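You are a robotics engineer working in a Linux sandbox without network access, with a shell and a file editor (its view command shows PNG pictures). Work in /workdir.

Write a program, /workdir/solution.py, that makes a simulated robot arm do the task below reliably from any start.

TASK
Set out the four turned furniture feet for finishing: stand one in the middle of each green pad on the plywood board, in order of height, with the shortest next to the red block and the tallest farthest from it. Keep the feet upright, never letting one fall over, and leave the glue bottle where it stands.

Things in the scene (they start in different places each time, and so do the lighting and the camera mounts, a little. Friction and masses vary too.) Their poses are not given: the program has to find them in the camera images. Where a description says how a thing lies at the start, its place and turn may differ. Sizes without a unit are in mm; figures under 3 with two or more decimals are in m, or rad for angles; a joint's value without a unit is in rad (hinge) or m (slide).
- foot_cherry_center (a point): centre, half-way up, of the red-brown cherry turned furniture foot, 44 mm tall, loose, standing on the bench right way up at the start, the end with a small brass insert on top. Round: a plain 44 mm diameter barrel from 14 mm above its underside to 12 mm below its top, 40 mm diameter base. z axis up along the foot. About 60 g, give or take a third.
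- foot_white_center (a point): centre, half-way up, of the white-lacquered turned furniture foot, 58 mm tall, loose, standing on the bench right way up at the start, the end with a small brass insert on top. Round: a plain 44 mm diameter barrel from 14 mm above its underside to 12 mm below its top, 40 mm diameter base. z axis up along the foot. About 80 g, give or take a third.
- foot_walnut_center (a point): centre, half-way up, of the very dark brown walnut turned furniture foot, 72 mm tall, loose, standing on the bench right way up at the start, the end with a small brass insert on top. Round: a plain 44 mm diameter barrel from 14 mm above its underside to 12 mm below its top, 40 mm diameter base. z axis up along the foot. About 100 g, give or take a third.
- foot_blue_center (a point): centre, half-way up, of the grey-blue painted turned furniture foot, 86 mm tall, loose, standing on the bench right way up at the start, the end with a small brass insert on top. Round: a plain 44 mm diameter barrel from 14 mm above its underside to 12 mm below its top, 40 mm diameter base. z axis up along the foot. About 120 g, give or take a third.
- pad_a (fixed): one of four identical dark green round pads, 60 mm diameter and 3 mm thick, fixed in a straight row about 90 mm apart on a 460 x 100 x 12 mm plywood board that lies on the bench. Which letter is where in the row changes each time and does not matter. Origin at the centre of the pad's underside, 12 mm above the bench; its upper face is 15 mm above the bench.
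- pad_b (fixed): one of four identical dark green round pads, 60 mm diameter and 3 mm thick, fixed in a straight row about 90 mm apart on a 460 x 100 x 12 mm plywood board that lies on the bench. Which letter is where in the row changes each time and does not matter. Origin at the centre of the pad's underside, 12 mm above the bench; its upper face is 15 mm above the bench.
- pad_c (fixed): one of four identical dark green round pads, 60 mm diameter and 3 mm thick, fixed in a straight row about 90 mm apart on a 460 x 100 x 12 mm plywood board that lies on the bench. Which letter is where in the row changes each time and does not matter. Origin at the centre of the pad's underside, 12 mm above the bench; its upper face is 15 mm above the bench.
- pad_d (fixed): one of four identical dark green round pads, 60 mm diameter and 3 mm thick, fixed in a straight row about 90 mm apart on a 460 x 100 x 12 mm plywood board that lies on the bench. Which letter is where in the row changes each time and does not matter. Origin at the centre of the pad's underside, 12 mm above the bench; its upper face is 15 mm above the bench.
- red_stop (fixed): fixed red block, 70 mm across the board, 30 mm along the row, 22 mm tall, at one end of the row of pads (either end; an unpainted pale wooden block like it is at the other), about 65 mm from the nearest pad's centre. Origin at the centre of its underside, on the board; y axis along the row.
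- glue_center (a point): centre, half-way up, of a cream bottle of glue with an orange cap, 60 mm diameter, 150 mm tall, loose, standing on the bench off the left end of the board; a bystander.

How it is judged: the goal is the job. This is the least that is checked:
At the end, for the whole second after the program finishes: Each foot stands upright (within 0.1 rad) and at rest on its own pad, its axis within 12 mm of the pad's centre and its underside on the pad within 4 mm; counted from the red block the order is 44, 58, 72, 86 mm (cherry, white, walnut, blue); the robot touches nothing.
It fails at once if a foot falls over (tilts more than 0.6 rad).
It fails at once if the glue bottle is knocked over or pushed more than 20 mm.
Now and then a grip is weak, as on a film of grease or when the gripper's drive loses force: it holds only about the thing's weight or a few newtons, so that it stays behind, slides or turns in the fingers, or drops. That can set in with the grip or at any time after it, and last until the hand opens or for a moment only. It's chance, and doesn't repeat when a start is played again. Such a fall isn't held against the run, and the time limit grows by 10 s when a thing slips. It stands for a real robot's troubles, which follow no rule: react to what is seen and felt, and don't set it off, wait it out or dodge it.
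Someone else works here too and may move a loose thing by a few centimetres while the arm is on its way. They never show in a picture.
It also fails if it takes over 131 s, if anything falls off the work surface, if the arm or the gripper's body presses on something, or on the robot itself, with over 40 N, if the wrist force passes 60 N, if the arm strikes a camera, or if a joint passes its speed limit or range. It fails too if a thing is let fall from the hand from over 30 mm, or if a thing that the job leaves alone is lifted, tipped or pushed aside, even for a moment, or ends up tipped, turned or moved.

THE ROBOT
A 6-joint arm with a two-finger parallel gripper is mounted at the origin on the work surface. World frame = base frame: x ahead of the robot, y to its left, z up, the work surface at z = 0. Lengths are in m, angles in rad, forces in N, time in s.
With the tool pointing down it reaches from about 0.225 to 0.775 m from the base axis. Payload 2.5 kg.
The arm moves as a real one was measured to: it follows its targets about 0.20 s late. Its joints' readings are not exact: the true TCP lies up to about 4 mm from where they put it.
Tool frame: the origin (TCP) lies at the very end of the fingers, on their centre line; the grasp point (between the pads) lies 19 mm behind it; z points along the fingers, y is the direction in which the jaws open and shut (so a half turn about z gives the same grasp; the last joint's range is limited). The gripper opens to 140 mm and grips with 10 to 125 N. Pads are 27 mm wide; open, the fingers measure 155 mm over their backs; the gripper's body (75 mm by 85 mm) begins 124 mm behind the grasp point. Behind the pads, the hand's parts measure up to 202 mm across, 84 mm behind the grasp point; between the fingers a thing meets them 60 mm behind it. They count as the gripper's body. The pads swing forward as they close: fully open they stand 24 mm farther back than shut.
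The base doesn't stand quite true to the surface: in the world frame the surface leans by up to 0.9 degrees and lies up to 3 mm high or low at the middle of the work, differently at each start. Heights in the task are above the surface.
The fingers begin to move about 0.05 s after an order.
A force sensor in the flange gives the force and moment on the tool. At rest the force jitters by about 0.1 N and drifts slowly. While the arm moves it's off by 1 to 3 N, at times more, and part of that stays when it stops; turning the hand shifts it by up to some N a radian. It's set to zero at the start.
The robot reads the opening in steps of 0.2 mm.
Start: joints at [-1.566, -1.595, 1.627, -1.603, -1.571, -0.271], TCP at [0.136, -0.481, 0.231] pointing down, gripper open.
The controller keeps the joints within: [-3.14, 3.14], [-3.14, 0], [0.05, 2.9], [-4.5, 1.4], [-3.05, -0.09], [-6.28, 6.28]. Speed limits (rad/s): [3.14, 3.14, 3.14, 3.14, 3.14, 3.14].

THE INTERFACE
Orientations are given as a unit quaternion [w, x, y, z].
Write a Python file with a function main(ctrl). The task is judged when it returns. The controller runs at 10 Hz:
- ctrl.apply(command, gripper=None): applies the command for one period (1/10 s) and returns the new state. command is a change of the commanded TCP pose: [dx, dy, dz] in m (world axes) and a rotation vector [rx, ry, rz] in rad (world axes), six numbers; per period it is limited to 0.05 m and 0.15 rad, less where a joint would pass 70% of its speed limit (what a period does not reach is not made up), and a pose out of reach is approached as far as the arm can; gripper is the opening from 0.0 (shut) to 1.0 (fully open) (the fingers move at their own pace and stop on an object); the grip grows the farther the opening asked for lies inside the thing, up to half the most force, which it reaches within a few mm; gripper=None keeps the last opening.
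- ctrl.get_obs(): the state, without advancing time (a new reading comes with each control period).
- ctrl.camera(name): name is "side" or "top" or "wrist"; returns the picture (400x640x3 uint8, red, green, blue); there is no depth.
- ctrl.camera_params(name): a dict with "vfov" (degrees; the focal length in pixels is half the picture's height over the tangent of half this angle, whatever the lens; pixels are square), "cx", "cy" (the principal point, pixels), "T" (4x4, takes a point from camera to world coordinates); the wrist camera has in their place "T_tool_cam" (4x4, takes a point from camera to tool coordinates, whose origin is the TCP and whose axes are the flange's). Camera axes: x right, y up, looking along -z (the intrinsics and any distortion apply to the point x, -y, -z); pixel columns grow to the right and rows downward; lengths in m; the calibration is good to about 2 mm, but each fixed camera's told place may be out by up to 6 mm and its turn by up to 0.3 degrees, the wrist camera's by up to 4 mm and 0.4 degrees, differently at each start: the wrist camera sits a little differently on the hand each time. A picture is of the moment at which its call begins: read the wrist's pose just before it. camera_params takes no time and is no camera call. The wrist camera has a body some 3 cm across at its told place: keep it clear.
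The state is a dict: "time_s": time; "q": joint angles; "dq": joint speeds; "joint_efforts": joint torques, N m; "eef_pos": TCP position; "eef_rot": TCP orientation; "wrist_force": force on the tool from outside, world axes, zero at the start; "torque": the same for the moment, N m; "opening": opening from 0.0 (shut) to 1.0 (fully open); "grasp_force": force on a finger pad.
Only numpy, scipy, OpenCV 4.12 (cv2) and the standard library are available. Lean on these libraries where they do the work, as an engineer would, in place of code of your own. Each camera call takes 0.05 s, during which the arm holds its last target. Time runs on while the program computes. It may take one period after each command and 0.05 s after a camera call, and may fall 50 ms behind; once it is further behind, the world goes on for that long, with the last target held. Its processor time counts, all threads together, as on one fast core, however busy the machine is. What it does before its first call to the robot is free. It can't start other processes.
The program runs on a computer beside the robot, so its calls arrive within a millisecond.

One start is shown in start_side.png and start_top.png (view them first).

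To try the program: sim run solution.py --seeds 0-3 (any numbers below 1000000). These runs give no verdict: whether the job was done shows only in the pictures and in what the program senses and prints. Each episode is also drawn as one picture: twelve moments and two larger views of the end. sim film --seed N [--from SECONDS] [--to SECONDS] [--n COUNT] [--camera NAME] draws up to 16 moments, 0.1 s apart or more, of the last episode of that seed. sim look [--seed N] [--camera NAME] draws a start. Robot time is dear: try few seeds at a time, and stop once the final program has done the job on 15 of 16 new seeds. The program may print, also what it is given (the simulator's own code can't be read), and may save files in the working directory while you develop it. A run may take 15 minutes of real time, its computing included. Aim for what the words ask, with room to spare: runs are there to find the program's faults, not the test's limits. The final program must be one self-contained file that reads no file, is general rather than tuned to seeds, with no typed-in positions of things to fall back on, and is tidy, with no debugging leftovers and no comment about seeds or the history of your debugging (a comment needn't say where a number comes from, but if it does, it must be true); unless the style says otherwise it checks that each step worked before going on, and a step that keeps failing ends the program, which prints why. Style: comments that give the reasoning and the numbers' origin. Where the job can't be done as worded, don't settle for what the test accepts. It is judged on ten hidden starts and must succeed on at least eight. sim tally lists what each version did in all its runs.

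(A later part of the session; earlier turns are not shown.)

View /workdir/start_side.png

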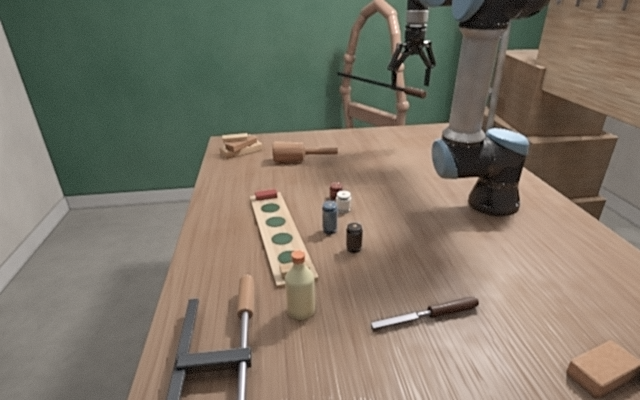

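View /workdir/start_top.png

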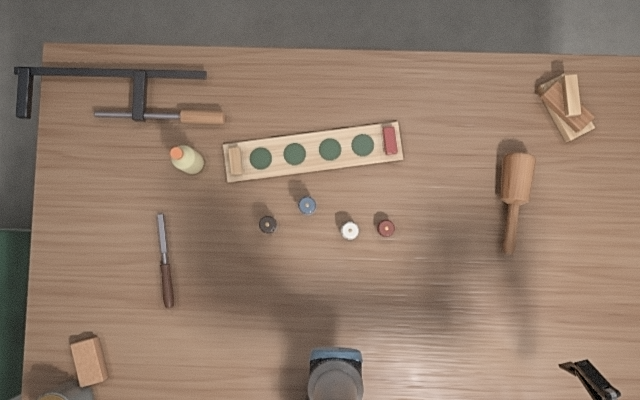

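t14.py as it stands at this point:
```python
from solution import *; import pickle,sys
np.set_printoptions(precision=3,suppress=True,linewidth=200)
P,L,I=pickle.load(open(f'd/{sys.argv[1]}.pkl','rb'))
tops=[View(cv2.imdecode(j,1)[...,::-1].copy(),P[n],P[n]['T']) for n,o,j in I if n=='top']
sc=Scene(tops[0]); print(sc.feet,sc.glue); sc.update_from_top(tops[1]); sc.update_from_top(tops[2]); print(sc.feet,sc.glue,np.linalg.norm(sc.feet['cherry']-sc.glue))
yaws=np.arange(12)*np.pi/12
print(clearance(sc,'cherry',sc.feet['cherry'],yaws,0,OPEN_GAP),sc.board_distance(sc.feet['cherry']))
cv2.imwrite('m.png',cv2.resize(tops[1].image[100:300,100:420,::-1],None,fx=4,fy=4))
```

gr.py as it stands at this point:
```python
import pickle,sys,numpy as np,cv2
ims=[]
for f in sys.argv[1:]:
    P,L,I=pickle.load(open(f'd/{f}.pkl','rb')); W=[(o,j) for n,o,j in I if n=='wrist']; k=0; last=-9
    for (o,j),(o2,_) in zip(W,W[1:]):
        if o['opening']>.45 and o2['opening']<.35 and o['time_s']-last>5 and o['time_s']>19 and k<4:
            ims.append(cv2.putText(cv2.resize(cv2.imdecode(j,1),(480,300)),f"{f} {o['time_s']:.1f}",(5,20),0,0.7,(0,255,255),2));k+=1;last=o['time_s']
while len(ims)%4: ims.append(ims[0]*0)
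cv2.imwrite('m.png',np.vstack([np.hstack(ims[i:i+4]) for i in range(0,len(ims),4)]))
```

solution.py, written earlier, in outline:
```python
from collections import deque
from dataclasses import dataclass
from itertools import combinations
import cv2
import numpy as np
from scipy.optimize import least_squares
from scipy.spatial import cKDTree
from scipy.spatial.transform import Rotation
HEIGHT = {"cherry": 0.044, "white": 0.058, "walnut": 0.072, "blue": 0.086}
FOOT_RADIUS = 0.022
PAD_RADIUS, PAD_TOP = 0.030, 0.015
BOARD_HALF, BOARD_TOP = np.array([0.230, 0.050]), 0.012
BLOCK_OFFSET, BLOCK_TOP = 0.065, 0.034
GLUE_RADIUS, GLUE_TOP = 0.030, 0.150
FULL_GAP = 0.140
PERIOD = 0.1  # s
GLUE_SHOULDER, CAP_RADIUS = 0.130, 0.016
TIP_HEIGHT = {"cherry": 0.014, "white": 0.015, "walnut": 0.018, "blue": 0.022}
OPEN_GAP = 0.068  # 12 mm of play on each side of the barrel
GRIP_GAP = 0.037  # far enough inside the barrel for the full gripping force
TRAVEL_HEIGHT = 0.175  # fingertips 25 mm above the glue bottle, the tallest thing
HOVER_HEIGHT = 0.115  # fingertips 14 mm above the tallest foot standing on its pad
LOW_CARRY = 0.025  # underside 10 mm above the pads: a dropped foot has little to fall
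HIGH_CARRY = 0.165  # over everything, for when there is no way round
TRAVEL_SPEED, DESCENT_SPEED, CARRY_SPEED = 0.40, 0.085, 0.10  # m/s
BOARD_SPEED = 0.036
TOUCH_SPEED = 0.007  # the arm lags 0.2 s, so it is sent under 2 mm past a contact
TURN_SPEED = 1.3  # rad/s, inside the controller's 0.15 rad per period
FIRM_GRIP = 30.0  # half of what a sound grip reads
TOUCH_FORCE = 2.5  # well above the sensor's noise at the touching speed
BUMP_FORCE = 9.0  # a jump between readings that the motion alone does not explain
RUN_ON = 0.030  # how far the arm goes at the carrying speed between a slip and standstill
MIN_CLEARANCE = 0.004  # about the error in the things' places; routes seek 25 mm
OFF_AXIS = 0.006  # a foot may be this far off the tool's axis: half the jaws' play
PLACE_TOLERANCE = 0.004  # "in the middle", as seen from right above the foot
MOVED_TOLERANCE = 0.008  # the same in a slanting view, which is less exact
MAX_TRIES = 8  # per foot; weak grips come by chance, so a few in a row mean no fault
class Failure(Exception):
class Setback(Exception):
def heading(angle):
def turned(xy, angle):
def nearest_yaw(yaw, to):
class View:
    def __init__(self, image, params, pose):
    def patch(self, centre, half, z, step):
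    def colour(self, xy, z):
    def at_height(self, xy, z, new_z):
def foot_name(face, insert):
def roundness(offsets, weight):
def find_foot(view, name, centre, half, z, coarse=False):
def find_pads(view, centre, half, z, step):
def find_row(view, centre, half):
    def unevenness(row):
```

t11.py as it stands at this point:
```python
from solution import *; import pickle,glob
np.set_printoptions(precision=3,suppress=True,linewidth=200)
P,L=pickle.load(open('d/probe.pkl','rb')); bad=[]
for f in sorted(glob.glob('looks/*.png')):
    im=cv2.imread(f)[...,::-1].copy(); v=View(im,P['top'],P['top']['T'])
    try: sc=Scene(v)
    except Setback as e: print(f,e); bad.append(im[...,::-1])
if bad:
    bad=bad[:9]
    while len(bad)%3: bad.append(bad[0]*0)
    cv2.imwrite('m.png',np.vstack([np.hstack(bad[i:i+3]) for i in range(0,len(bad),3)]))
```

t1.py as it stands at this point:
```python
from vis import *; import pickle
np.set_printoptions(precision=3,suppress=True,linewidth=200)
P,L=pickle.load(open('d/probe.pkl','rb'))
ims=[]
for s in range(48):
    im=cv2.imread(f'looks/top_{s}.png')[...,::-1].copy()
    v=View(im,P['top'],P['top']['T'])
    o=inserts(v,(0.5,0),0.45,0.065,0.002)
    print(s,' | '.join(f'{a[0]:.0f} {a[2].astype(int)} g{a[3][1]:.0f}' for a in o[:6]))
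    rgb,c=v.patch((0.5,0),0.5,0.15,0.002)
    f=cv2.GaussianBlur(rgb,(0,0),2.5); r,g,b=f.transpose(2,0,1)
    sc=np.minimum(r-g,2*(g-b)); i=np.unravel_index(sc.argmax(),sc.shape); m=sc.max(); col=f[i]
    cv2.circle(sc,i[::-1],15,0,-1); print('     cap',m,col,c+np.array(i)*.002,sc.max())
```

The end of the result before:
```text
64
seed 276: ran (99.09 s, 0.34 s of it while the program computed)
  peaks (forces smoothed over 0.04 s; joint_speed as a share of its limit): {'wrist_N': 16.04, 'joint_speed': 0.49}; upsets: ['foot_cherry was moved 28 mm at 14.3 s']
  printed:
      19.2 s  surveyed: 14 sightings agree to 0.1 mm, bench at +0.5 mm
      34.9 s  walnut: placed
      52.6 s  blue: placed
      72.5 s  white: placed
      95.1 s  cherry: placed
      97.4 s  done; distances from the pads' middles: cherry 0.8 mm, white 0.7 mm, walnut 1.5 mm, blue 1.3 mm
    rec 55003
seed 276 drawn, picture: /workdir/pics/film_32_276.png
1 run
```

```bash
cd /workdir; cat >> t14.py <<'E'
print([find_glue(v,sc.glue,.08,.15) for v in (tops[0],tops[-1])])
E
python3 t14.py 55003; python3 gr.py 55003;  sim film --seed 276 --from 77 --to 83 --n 8 --camera side
```

View /workdir/m.png

```bash
cd /workdir; md5sum solution.py; sim run solution.py --seeds 1000-1003; sim run solution.py --seeds 1004-1007
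```

```text
{'cherry': array([0.506, 0.285]), 'white': array([ 0.492, -0.334]), 'walnut': array([ 0.446, -0.053]), 'blue': array([0.502, 0.017])} [0.563 0.343]
{'cherry': array([0.511, 0.313]), 'white': array([ 0.492, -0.334]), 'walnut': array([ 0.446, -0.053]), 'blue': array([0.502, 0.017])} [0.563 0.343] 0.06074760712075274
[ 0.003  0.009  0.009  0.009  0.002 -0.007 -0.02  -0.03  -0.03  -0.03  -0.019 -0.007] 0.19326002878246187
[(array([0.563, 0.343]), np.True_), (array([0.563, 0.343]), np.True_)]
picture: /workdir/pics/part_2_276.png
```

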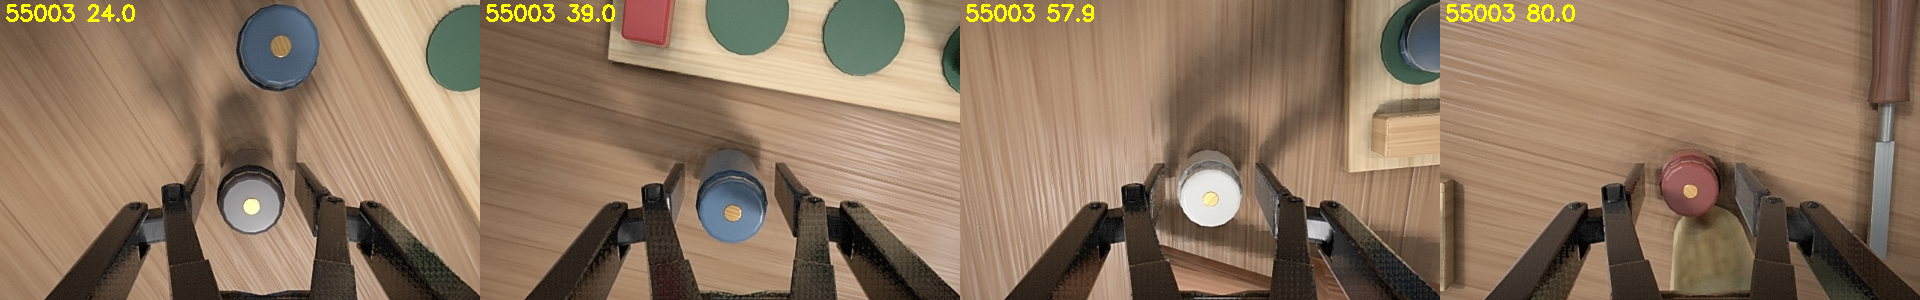

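```text
b60c55fc32bd4ea09e6b47460c4bf387  solution.py
seed 1000: ran (96.25 s)
  peaks (forces smoothed over 0.04 s; joint_speed as a share of its limit): {'wrist_N': 13.75, 'joint_speed': 0.58}; upsets: ['foot_cherry was moved 30 mm at 1.1 s']
  printed:
      19.0 s  surveyed: 14 sightings agree to 0.2 mm, bench at +2.0 mm
      26.8 s  cherry: no firm, centred grip (gap 44 mm, 5 N)
      36.6 s  cherry: placed
      51.2 s  blue: the grip weakened or it slipped
      58.0 s  blue: placed
      73.7 s  walnut: placed
      92.1 s  white: placed
      94.9 s  done; distances from the pads' middles: cherry 1.4 mm, white 0.9 mm, walnut 0.9 mm, blue 2.5 mm
seed 1001: ran (95.3 s)
  peaks (forces smoothed over 0.04 s; joint_speed as a share of its limit): {'wrist_N': 11.14, 'joint_speed': 0.58}; upsets: ['foot_cherry was moved 31 mm at 14.2 s']
  printed:
      19.5 s  surveyed: 14 sightings agree to 0.1 mm, bench at -0.8 mm
      35.0 s  cherry: placed
      51.8 s  white: placed
      71.2 s  blue: placed
      92.3 s  walnut: placed
      94.0 s  done; distances from the pads' middles: cherry 1.3 mm, white 0.8 mm, walnut 1.6 mm, blue 1.5 mm
seed 1002: ran (93.7 s, 0.05 s of it while the program computed)
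  peaks (forces smoothed over 0.04 s; joint_speed as a share of its limit): {'wrist_N': 13.0, 'joint_speed': 0.42}
  printed:
      18.4 s  surveyed: 14 sightings agree to 0.1 mm, bench at +3.8 mm
      33.0 s  white: placed
      51.5 s  cherry: placed
      70.3 s  blue: placed
      90.0 s  walnut: placed
      92.3 s  done; distances from the pads' middles: cherry 0.8 mm, white 0.6 mm, walnut 0.9 mm, blue 1.8 mm
seed 1003: ran (87.2 s)
  peaks (forces smoothed over 0.04 s; joint_speed as a share of its limit): {'wrist_N': 27.08, 'joint_speed': 0.56}; upsets: ['foot_cherry was moved 34 mm at 0.9 s']
  printed:
      18.7 s  surveyed: 15 sightings agree to 0.2 mm, bench at +2.5 mm
      33.0 s  white: placed
      47.9 s  cherry: placed
      64.7 s  blue: placed
      84.2 s  walnut: placed
      85.8 s  done; distances from the pads' middles: cherry 1.1 mm, white 0.5 mm, walnut 0.7 mm, blue 0.9 mm
seed 1000 drawn, picture: /workdir/pics/film_36_1000.png
seed 1001 drawn, picture: /workdir/pics/film_36_1001.png
seed 1002 drawn, picture: /workdir/pics/film_36_1002.png
seed 1003 drawn, picture: /workdir/pics/film_36_1003.png
4 run
seed 1004: ran (101.3 s, 0.05 s of it while the program computed)
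  peaks (forces smoothed over 0.04 s; joint_speed as a share of its limit): {'wrist_N': 13.93, 'joint_speed': 0.6}; upsets: ['foot_cherry was moved 32 mm at 1.4 s']
  printed:
      19.4 s  surveyed: 13 sightings agree to 0.2 mm, bench at +0.8 mm
      25.7 s  walnut: no firm, centred grip (gap 44 mm, 8 N)
      27.4 s  walnut: no firm, centred grip (gap 43 mm, 14 N)
      37.0 s  walnut: placed
      48.7 s  cherry: the grip weakened or it slipped
      65.9 s  cherry: placed
      80.7 s  white: placed
      97.8 s  blue: placed
     100.0 s  done; distances from the pads' middles: cherry 1.9 mm, white 1.4 mm, walnut 1.0 mm, blue 1.3 mm
seed 1005: ran (91.4 s)
  peaks (forces smoothed over 0.04 s; joint_speed as a share of its limit): {'wrist_N': 18.34, 'joint_speed': 0.57}
  printed:
      19.4 s  surveyed: 14 sightings agree to 0.1 mm, bench at +0.0 mm
      27.8 s  blue: the grip weakened or it slipped
      38.4 s  blue: placed
      53.0 s  cherry: placed
      58.9 s  white: no firm, centred grip (gap 44 mm, 3 N)
      70.0 s  white: placed
      87.2 s  walnut: placed
      90.0 s  done; distances from the pads' middles: cherry 1.3 mm, white 0.9 mm, walnut 0.8 mm, blue 0.8 mm
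seed 1006: ran (98.4 s)
  peaks (forces smoothed over 0.04 s; joint_speed as a share of its limit): {'wrist_N': 18.11, 'joint_speed': 0.58}; upsets: ['foot_cherry was moved 27 mm at 14.2 s']
  printed:
      18.5 s  surveyed: 13 sightings agree to 0.1 mm, bench at +4.3 mm
      27.9 s  white: the grip weakened or it slipped
      39.5 s  white: placed
      54.3 s  blue: placed
      60.5 s  walnut: no firm, centred grip (gap 43 mm, 22 N)
      62.2 s  walnut: no firm, centred grip (gap 44 mm, 3 N)
      76.2 s  walnut: placed
      94.8 s  cherry: placed
      97.0 s  done; distances from the pads' middles: cherry 1.3 mm, white 0.4 mm, walnut 1.1 mm, blue 1.9 mm
seed 1007: ran (96.62 s, 0.07 s of it while the program computed)
  peaks (forces smoothed over 0.04 s; joint_speed as a share of its limit): {'wrist_N': 14.48, 'joint_speed': 0.52}; upsets: ['foot_cherry was moved 19 mm at 1.4 s']
  printed:
      19.1 s  surveyed: 13 sightings agree to 0.1 mm, bench at +2.4 mm
      34.1 s  cherry: placed
      52.1 s  white: placed
      69.2 s  blue: placed
      78.5 s  walnut: the grip weakened or it slipped
      92.5 s  walnut: placed
      95.3 s  done; distances from the pads' middles: cherry 1.2 mm, white 0.4 mm, walnut 2.0 mm, blue 1.2 mm
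seed 1004 drawn, picture: /workdir/pics/film_40_1004.png
seed 1005 drawn, picture: /workdir/pics/film_40_1005.png
seed 1006 drawn, picture: /workdir/pics/film_40_1006.png
seed 1007 drawn, picture: /workdir/pics/film_40_1007.png
4 run
```

```bash
cd /workdir; sim run solution.py --seeds 1008-1011; sim run solution.py --seeds 1012-1015; python3 - <<'E'
import cv2,glob,numpy as np
fs=[glob.glob(f'pics/film_*_{s}.png')[0] for s in range(1000,1016)]
ims=[cv2.imread(f) for f in fs]
t=[cv2.putText(cv2.resize(i[675:,:600],(480,360))[30:230].copy(),str(1000+k),(5,190),0,.7,(0,255,255),2) for k,i in enumerate(ims)]
u=[np.hstack([cv2.resize(i[:225,:300][50:,40:260],(240,200)),cv2.resize(i[450:675,900:][50:,40:260],(240,200))]) for i in ims]
c=[np.vstack(p) for p in zip(t,u)]
cv2.imwrite('m.png',np.vstack([np.hstack(c[i:i+4]) for i in range(0,16,4)]))
E
```

View /workdir/m.png

```text
seed 1008: ran (96.75 s)
  peaks (forces smoothed over 0.04 s; joint_speed as a share of its limit): {'wrist_N': 9.41, 'joint_speed': 0.48}; upsets: ['foot_cherry was moved 19 mm at 12.8 s']
  printed:
      17.5 s  surveyed: 15 sightings agree to 0.3 mm, bench at +6.5 mm
      32.7 s  walnut: placed
      51.1 s  cherry: placed
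      69.7 s  white: placed
      93.4 s  blue: placed
      95.4 s  done; distances from the pads' middles: cherry 0.9 mm, white 2.4 mm, walnut 2.1 mm, blue 1.5 mm
seed 1009: ran (93.15 s)
  peaks (forces smoothed over 0.04 s; joint_speed as a share of its limit): {'wrist_N': 17.8, 'joint_speed': 0.4}; upsets: ['foot_cherry was moved 32 mm at 1.7 s']
  printed:
      19.1 s  surveyed: 14 sightings agree to 0.1 mm, bench at +0.9 mm
      34.7 s  walnut: placed
      49.7 s  blue: placed
      66.2 s  cherry: placed
      89.1 s  white: placed
      91.8 s  done; distances from the pads' middles: cherry 1.3 mm, white 1.6 mm, walnut 0.5 mm, blue 1.1 mm
seed 1010: ran (88.25 s)
  peaks (forces smoothed over 0.04 s; joint_speed as a share of its limit): {'wrist_N': 11.34, 'joint_speed': 0.44}
  printed:
      17.9 s  surveyed: 14 sightings agree to 0.2 mm, bench at +5.9 mm
      32.5 s  walnut: placed
      49.4 s  cherry: placed
      68.0 s  white: placed
      84.5 s  blue: placed
      86.9 s  done; distances from the pads' middles: cherry 0.9 mm, white 0.1 mm, walnut 0.7 mm, blue 2.3 mm
seed 1011: ran (87.1 s)
  peaks (forces smoothed over 0.04 s; joint_speed as a share of its limit): {'wrist_N': 16.48, 'joint_speed': 0.47}; upsets: ['foot_cherry was moved 32 mm at 1.2 s']
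  printed:
      18.4 s  surveyed: 15 sightings agree to 0.2 mm, bench at +3.9 mm
      33.6 s  white: placed
      47.5 s  blue: placed
      64.5 s  walnut: placed
      83.7 s  cherry: placed
      85.8 s  done; distances from the pads' middles: cherry 1.0 mm, white 1.3 mm, walnut 0.9 mm, blue 1.1 mm
seed 1008 drawn, picture: /workdir/pics/film_44_1008.png
seed 1009 drawn, picture: /workdir/pics/film_44_1009.png
seed 1010 drawn, picture: /workdir/pics/film_44_1010.png
seed 1011 drawn, picture: /workdir/pics/film_44_1011.png
4 run
seed 1012: ran (95.9 s)
  peaks (forces smoothed over 0.04 s; joint_speed as a share of its limit): {'wrist_N': 9.82, 'joint_speed': 0.47}
  printed:
      18.4 s  surveyed: 14 sightings agree to 0.2 mm, bench at +4.8 mm
      34.3 s  walnut: placed
      51.5 s  white: placed
      57.9 s  cherry: no firm, centred grip (gap 43 mm, 8 N)
      71.0 s  cherry: placed
      92.5 s  blue: placed
      94.5 s  done; distances from the pads' middles: cherry 0.9 mm, white 0.4 mm, walnut 0.9 mm, blue 2.4 mm
seed 1013: ran (92.42 s, 0.07 s of it while the program computed)
  peaks (forces smoothed over 0.04 s; joint_speed as a share of its limit): {'wrist_N': 16.08, 'joint_speed': 0.52}; upsets: ['foot_cherry was moved 30 mm at 23.2 s']
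  printed:
      20.0 s  surveyed: 15 sightings agree to 0.2 mm, bench at -1.7 mm
      35.1 s  walnut: placed
      41.0 s  cherry: no firm, centred grip (gap 44 mm, 2 N)
      52.6 s  cherry: placed
      69.1 s  white: placed
      89.0 s  blue: placed
      91.1 s  done; distances from the pads' middles: cherry 2.5 mm, white 1.8 mm, walnut 1.8 mm, blue 1.8 mm
seed 1014: ran (86.52 s, 0.07 s of it while the program computed)
  peaks (forces smoothed over 0.04 s; joint_speed as a share of its limit): {'wrist_N': 15.49, 'joint_speed': 0.44}
  printed:
      19.2 s  surveyed: 14 sightings agree to 0.2 mm, bench at +1.9 mm
      33.6 s  blue: placed
      47.6 s  white: placed
      64.3 s  walnut: placed
      83.1 s  cherry: placed
      85.2 s  done; distances from the pads' middles: cherry 0.6 mm, white 1.3 mm, walnut 0.8 mm, blue 1.7 mm
seed 1015: ran (91.9 s)
  peaks (forces smoothed over 0.04 s; joint_speed as a share of its limit): {'wrist_N': 15.82, 'joint_speed': 0.59}; upsets: ['foot_cherry was moved 29 mm at 1.4 s']
  printed:
      18.1 s  surveyed: 14 sightings agree to 0.2 mm, bench at +5.7 mm
      32.8 s  cherry: placed
      43.6 s  blue: the grip weakened or it slipped
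      54.1 s  blue: placed
      68.8 s  white: placed
      88.8 s  walnut: placed
      90.5 s  done; distances from the pads' middles: cherry 0.8 mm, white 1.9 mm, walnut 0.9 mm, blue 2.3 mm
seed 1012 drawn, picture: /workdir/pics/film_48_1012.png
seed 1013 drawn, picture: /workdir/pics/film_48_1013.png
seed 1014 drawn, picture: /workdir/pics/film_48_1014.png
seed 1015 drawn, picture: /workdir/pics/film_48_1015.png
4 run
```

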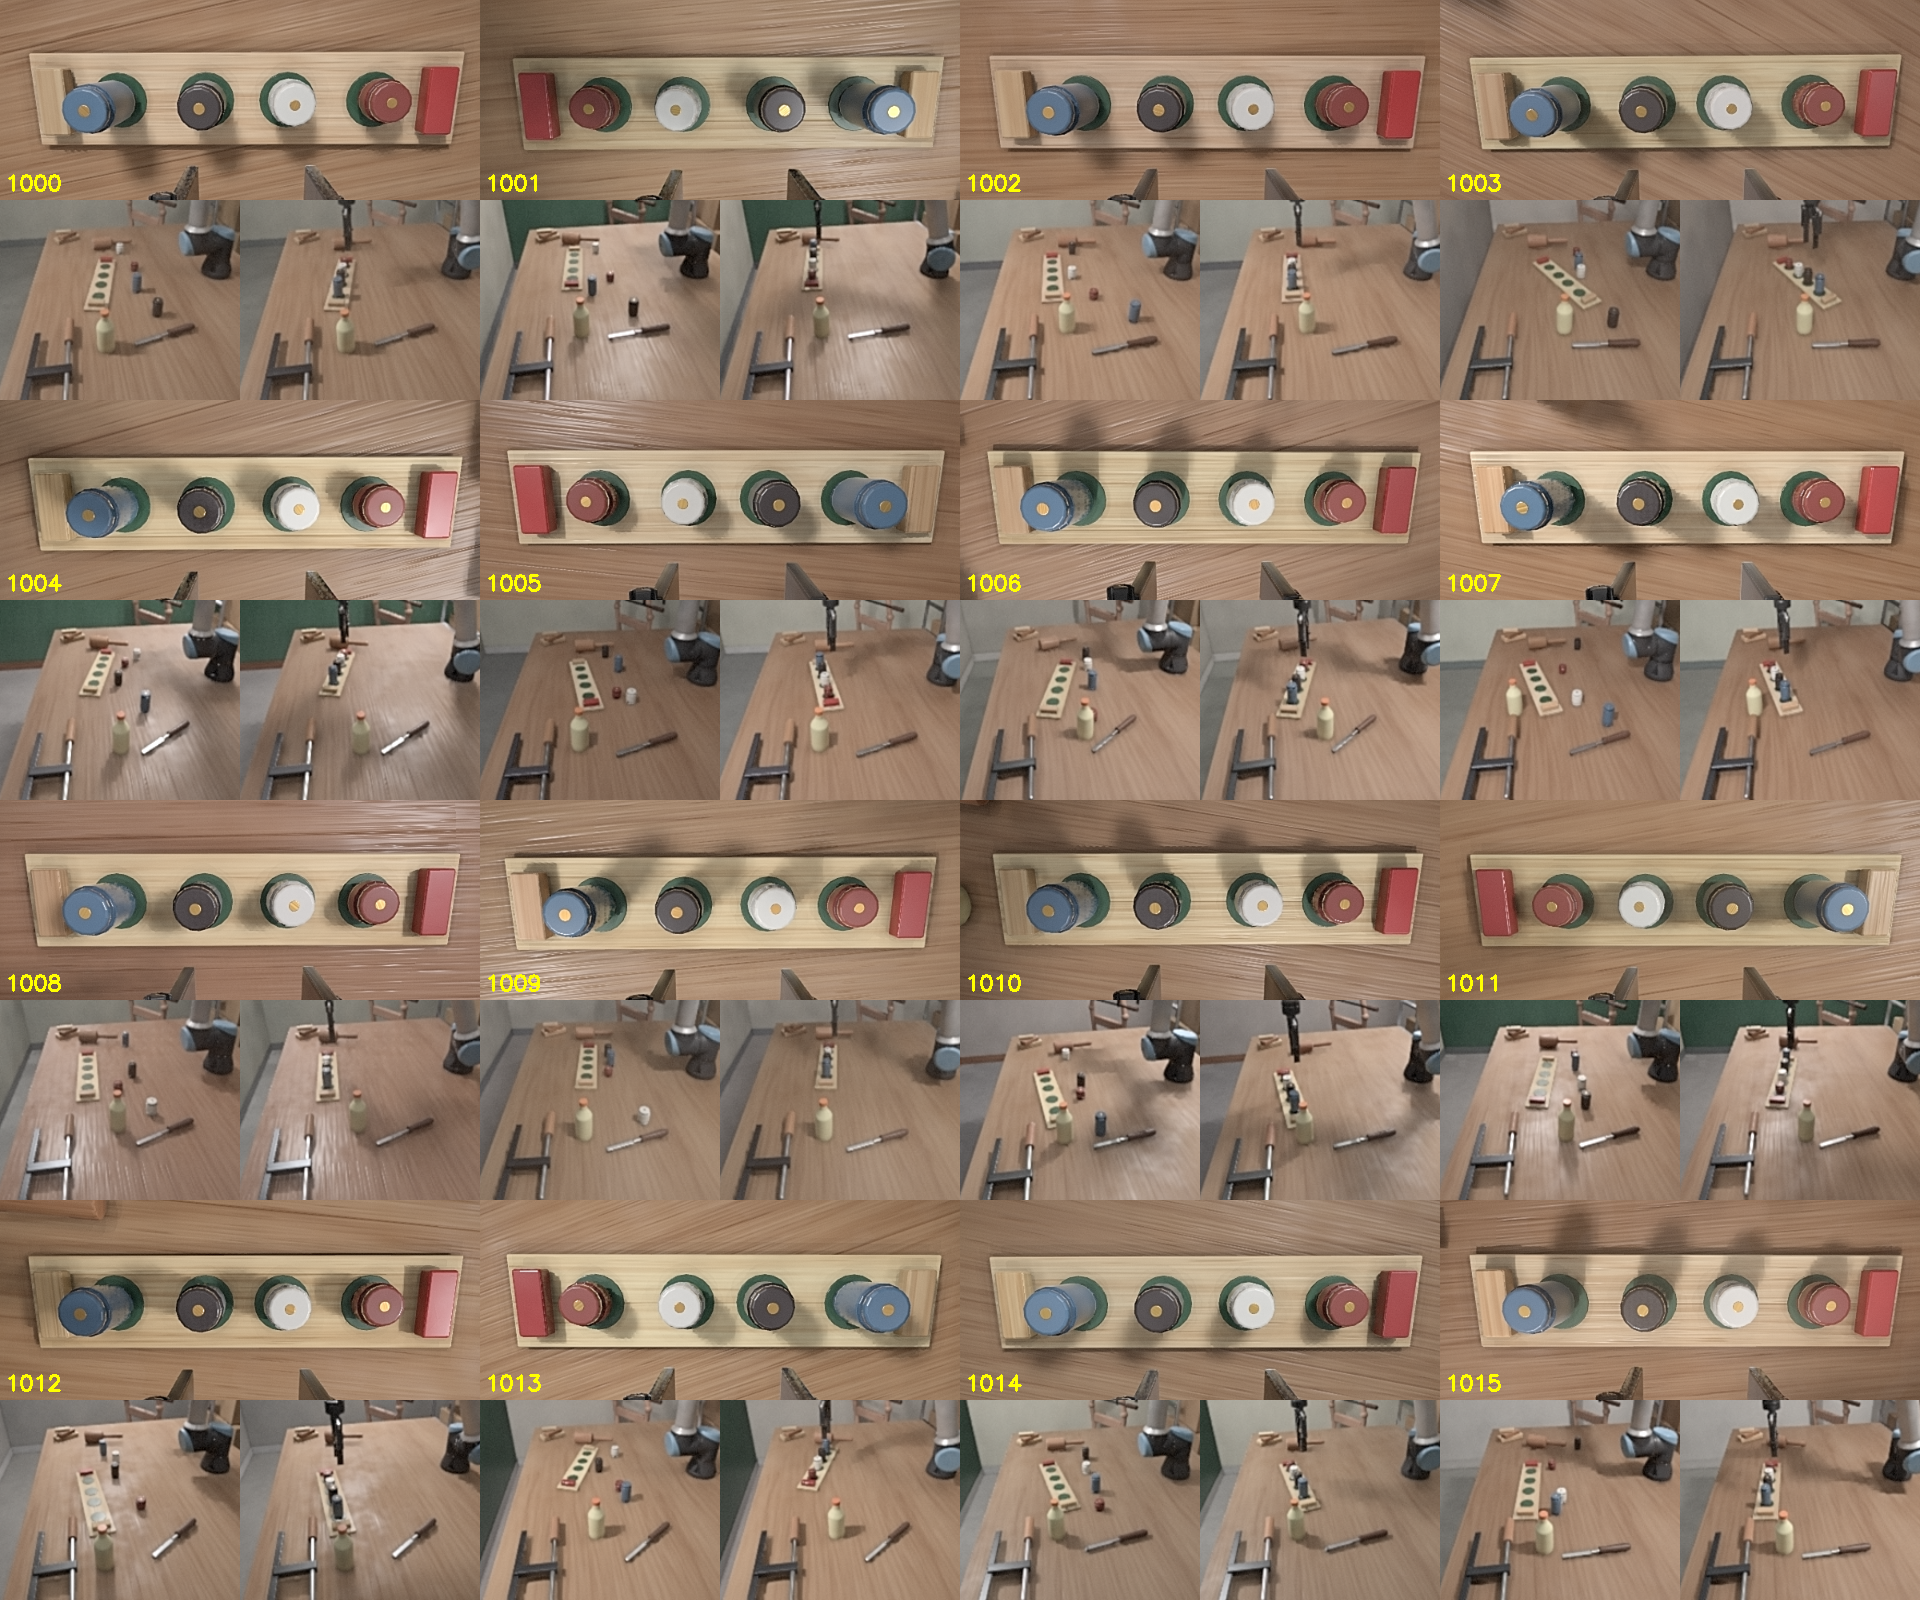

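```bash
cd /workdir; sim film --seed 1003 --from 22 --to 82 --n 16 --camera wrist; sim tally; md5sum solution.py; mkdir -p dev; mv t*.py lg.py fr.py gr.py vis.py replay.py probe.py dev.py dev_inject.py inj.txt rec.txt o.txt m.png m2.png looks d dev/ ; ls; ls -t pics | head -1
```

View /workdir/pics/part_3_1003.png

```text
picture: /workdir/pics/part_3_1003.png
version 1, probe.py: 1 runs, on seeds 0; peak wrist force 1 N, highest fall 0 mm, largest shift of a thing to be left alone 0 mm
version 2, dev.py: 1 runs, on seeds 0; peak wrist force 13 N, highest fall 0 mm, largest shift of a thing to be left alone 0 mm
version 3, dev.py: 1 runs, on seeds 0; peak wrist force 13 N, highest fall 0 mm, largest shift of a thing to be left alone 0 mm
version 4, dev.py: 3 runs, on seeds 5-7; peak wrist force 18 N, highest fall 0 mm, largest shift of a thing to be left alone 0 mm
version 5, dev_inject.py: 3 runs, on seeds 1-3; peak wrist force 52 N, highest fall 15 mm, largest shift of a thing to be left alone 0 mm
version 6, dev_inject.py: 2 runs, on seeds 2-3; peak wrist force 61 N, highest fall 15 mm, largest shift of a thing to be left alone 0 mm
version 7, dev.py: 4 runs, on seeds 23,30,34,39; peak wrist force 17 N, highest fall 5 mm, largest shift of a thing to be left alone 0 mm
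version 8, solution.py: 12 runs, on seeds 100-111; peak wrist force 18 N, highest fall 0 mm, largest shift of a thing to be left alone 0 mm
version 9, dev.py: 4 runs, on seeds 105,243,276,371; peak wrist force 18 N, highest fall 0 mm, largest shift of a thing to be left alone 268 mm
version 10, dev.py: 1 runs, on seeds 276; peak wrist force 16 N, highest fall 0 mm, largest shift of a thing to be left alone 0 mm
version 11, solution.py as it stands: 16 runs, on seeds 1000-1015; peak wrist force 27 N, highest fall 0 mm, largest shift of a thing to be left alone 0 mm
b60c55fc32bd4ea09e6b47460c4bf387  solution.py
dev
pics
solution.py
start_side.png
start_top.png
part_3_1003.png
```

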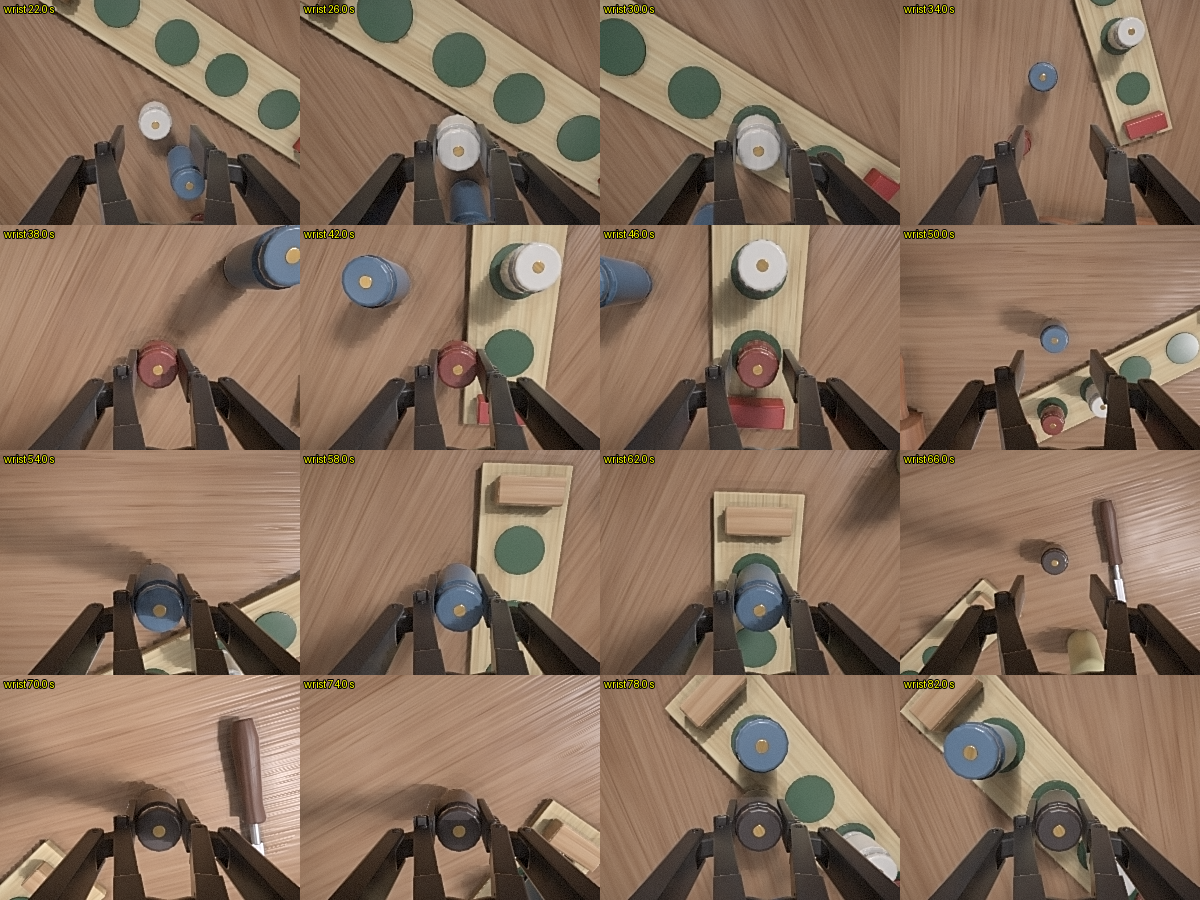

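View /workdir/pics/film_31_243.png

View /workdir/pics/film_31_371.png

View /workdir/pics/film_31_105.png

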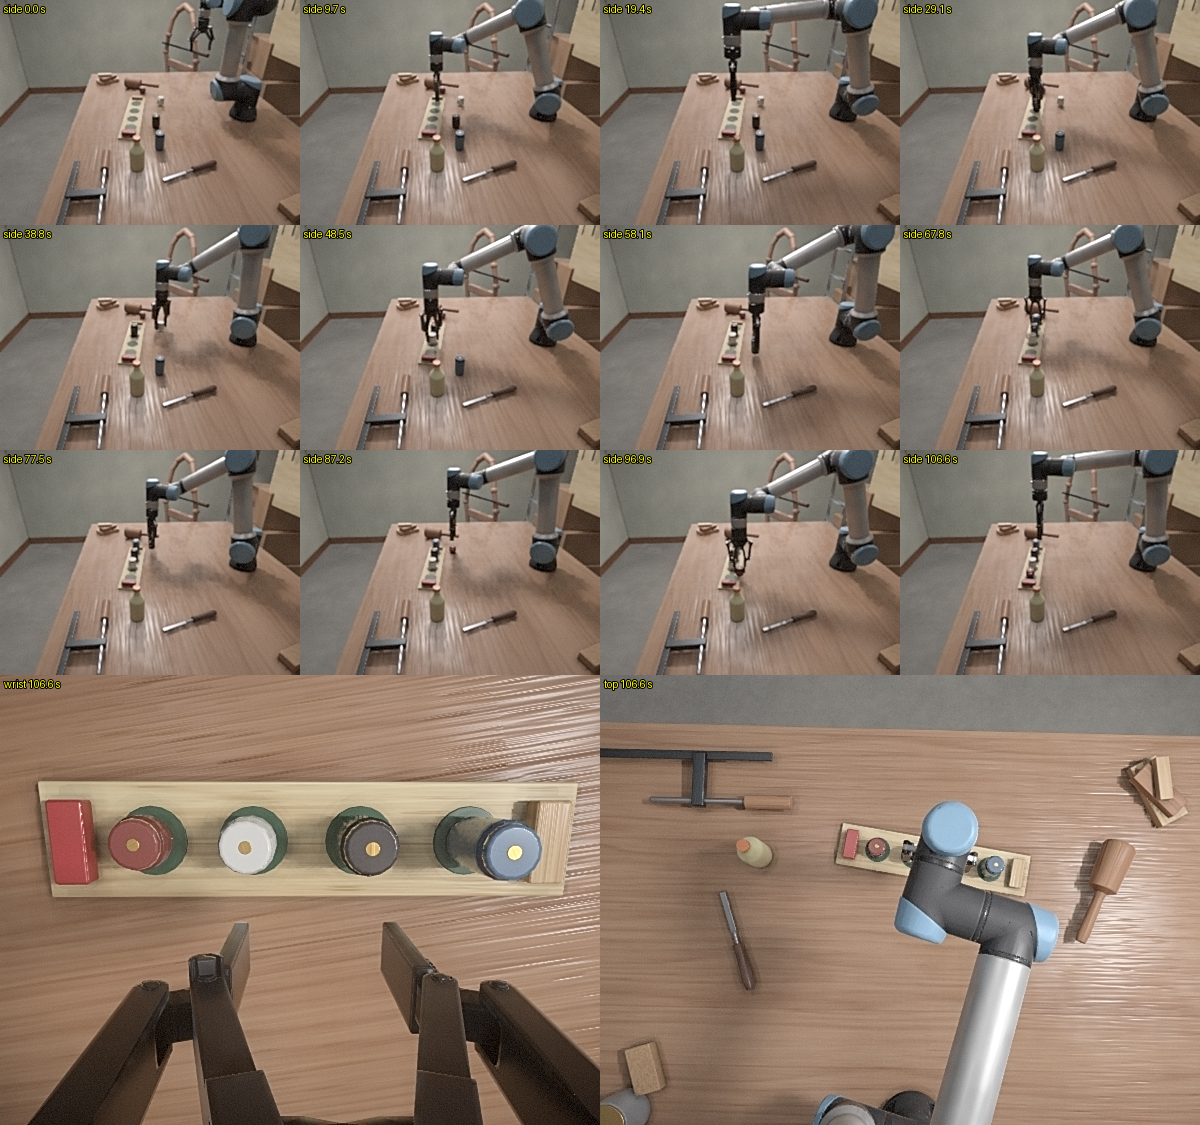

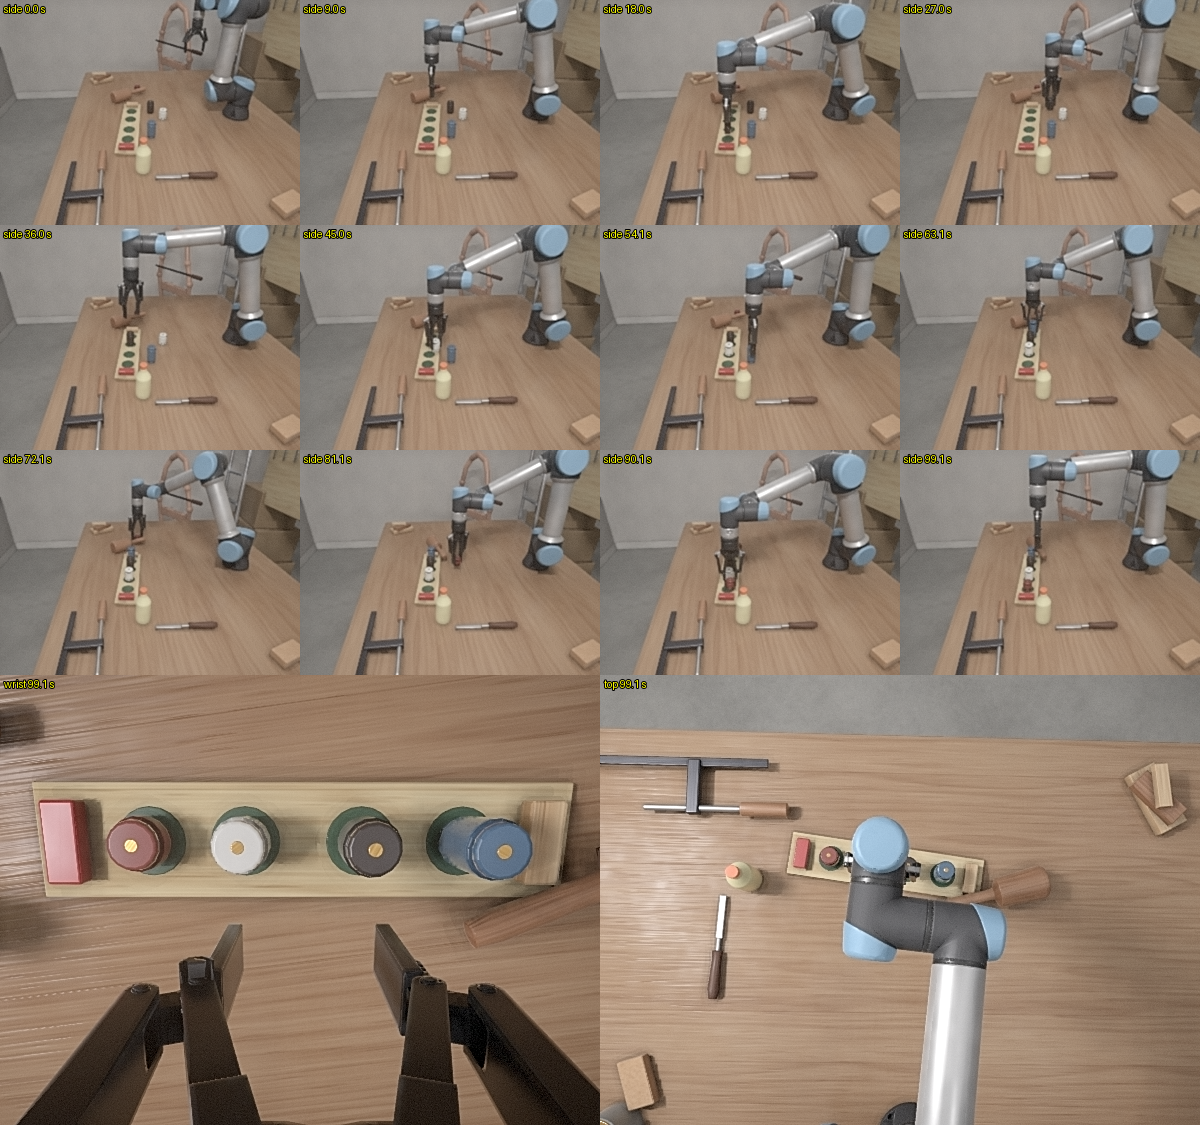

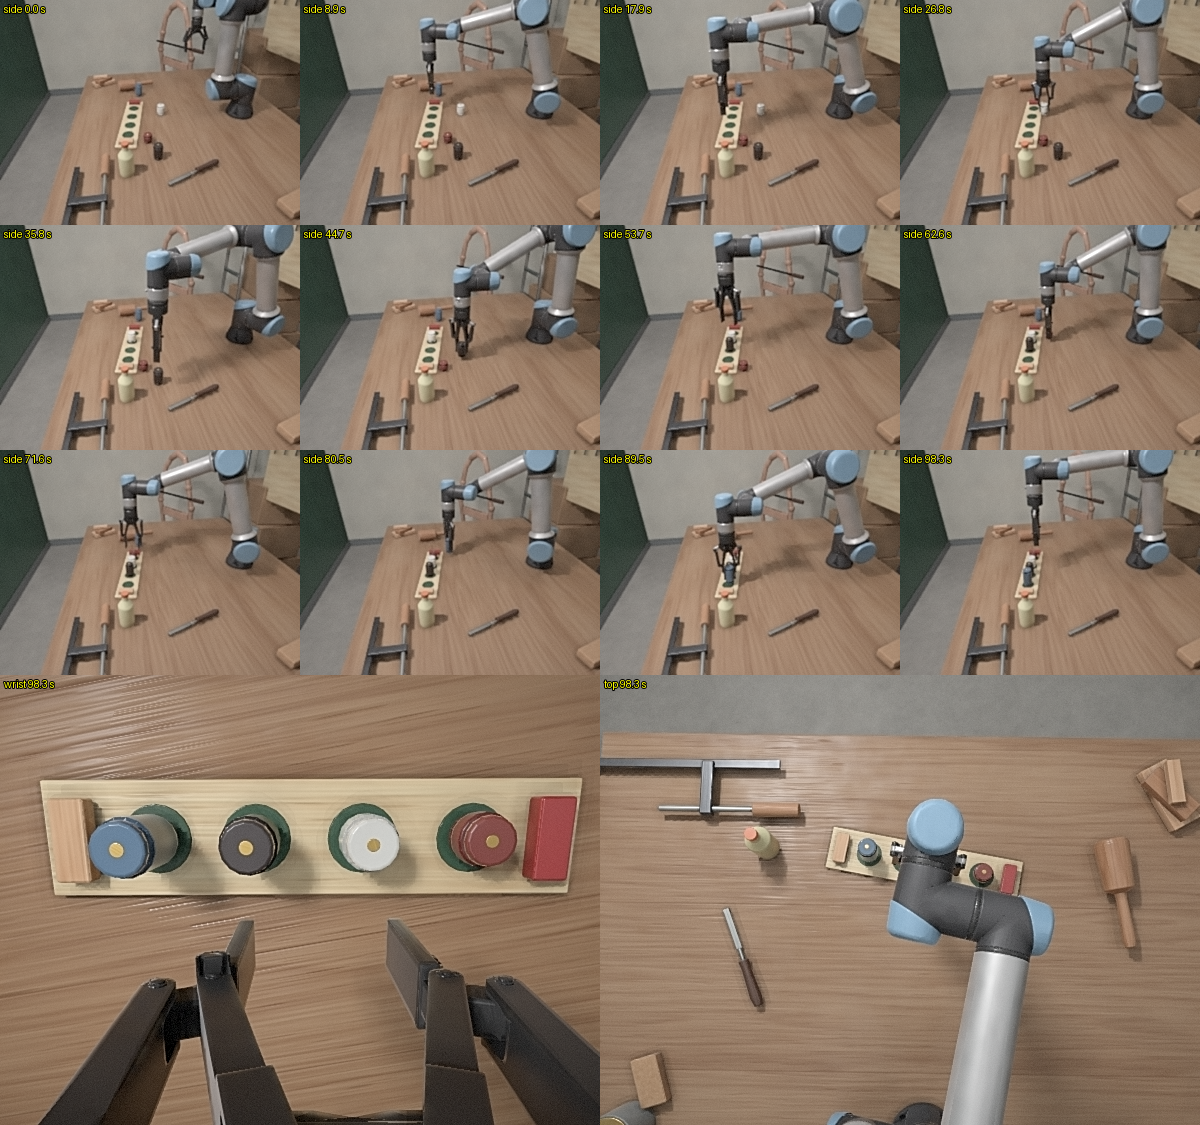

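```bash
cd /workdir/dev; cat > u1.py <<'E'
import sys; sys.path.insert(0,'..')
from solution import *; import pickle
P,L=pickle.load(open('d/probe.pkl','rb')); ims=[]
for s in (371,300,34,243,318,23,30,242,292,382,18,20):
    im=cv2.imread(f'looks/top_{s}.png')[...,::-1].copy(); v=View(im,P['top'],P['top']['T'])
    rgb,c=v.patch(*Scene.AREA,.02,.0025); r,g,b=cv2.split(cv2.GaussianBlur(rgb,(0,0),1))
    h=(r-g)/(g+20); h8=np.clip(h*400+30,0,255).astype(np.uint8); d=(h8.astype(float)-cv2.medianBlur(h8,101))/400
    x=np.clip(128+d*1000,0,255).astype(np.uint8)
    f=lambda a:a[120:340][::-1,::-1]
    ims.append(np.hstack([f(rgb.astype(np.uint8)[...,::-1]),f(np.dstack([x]*3))]))
cv2.imwrite('m.png',np.vstack([np.hstack(ims[i:i+2]) for i in range(0,12,2)]))
E
python3 u1.py
```

View /workdir/dev/m.png

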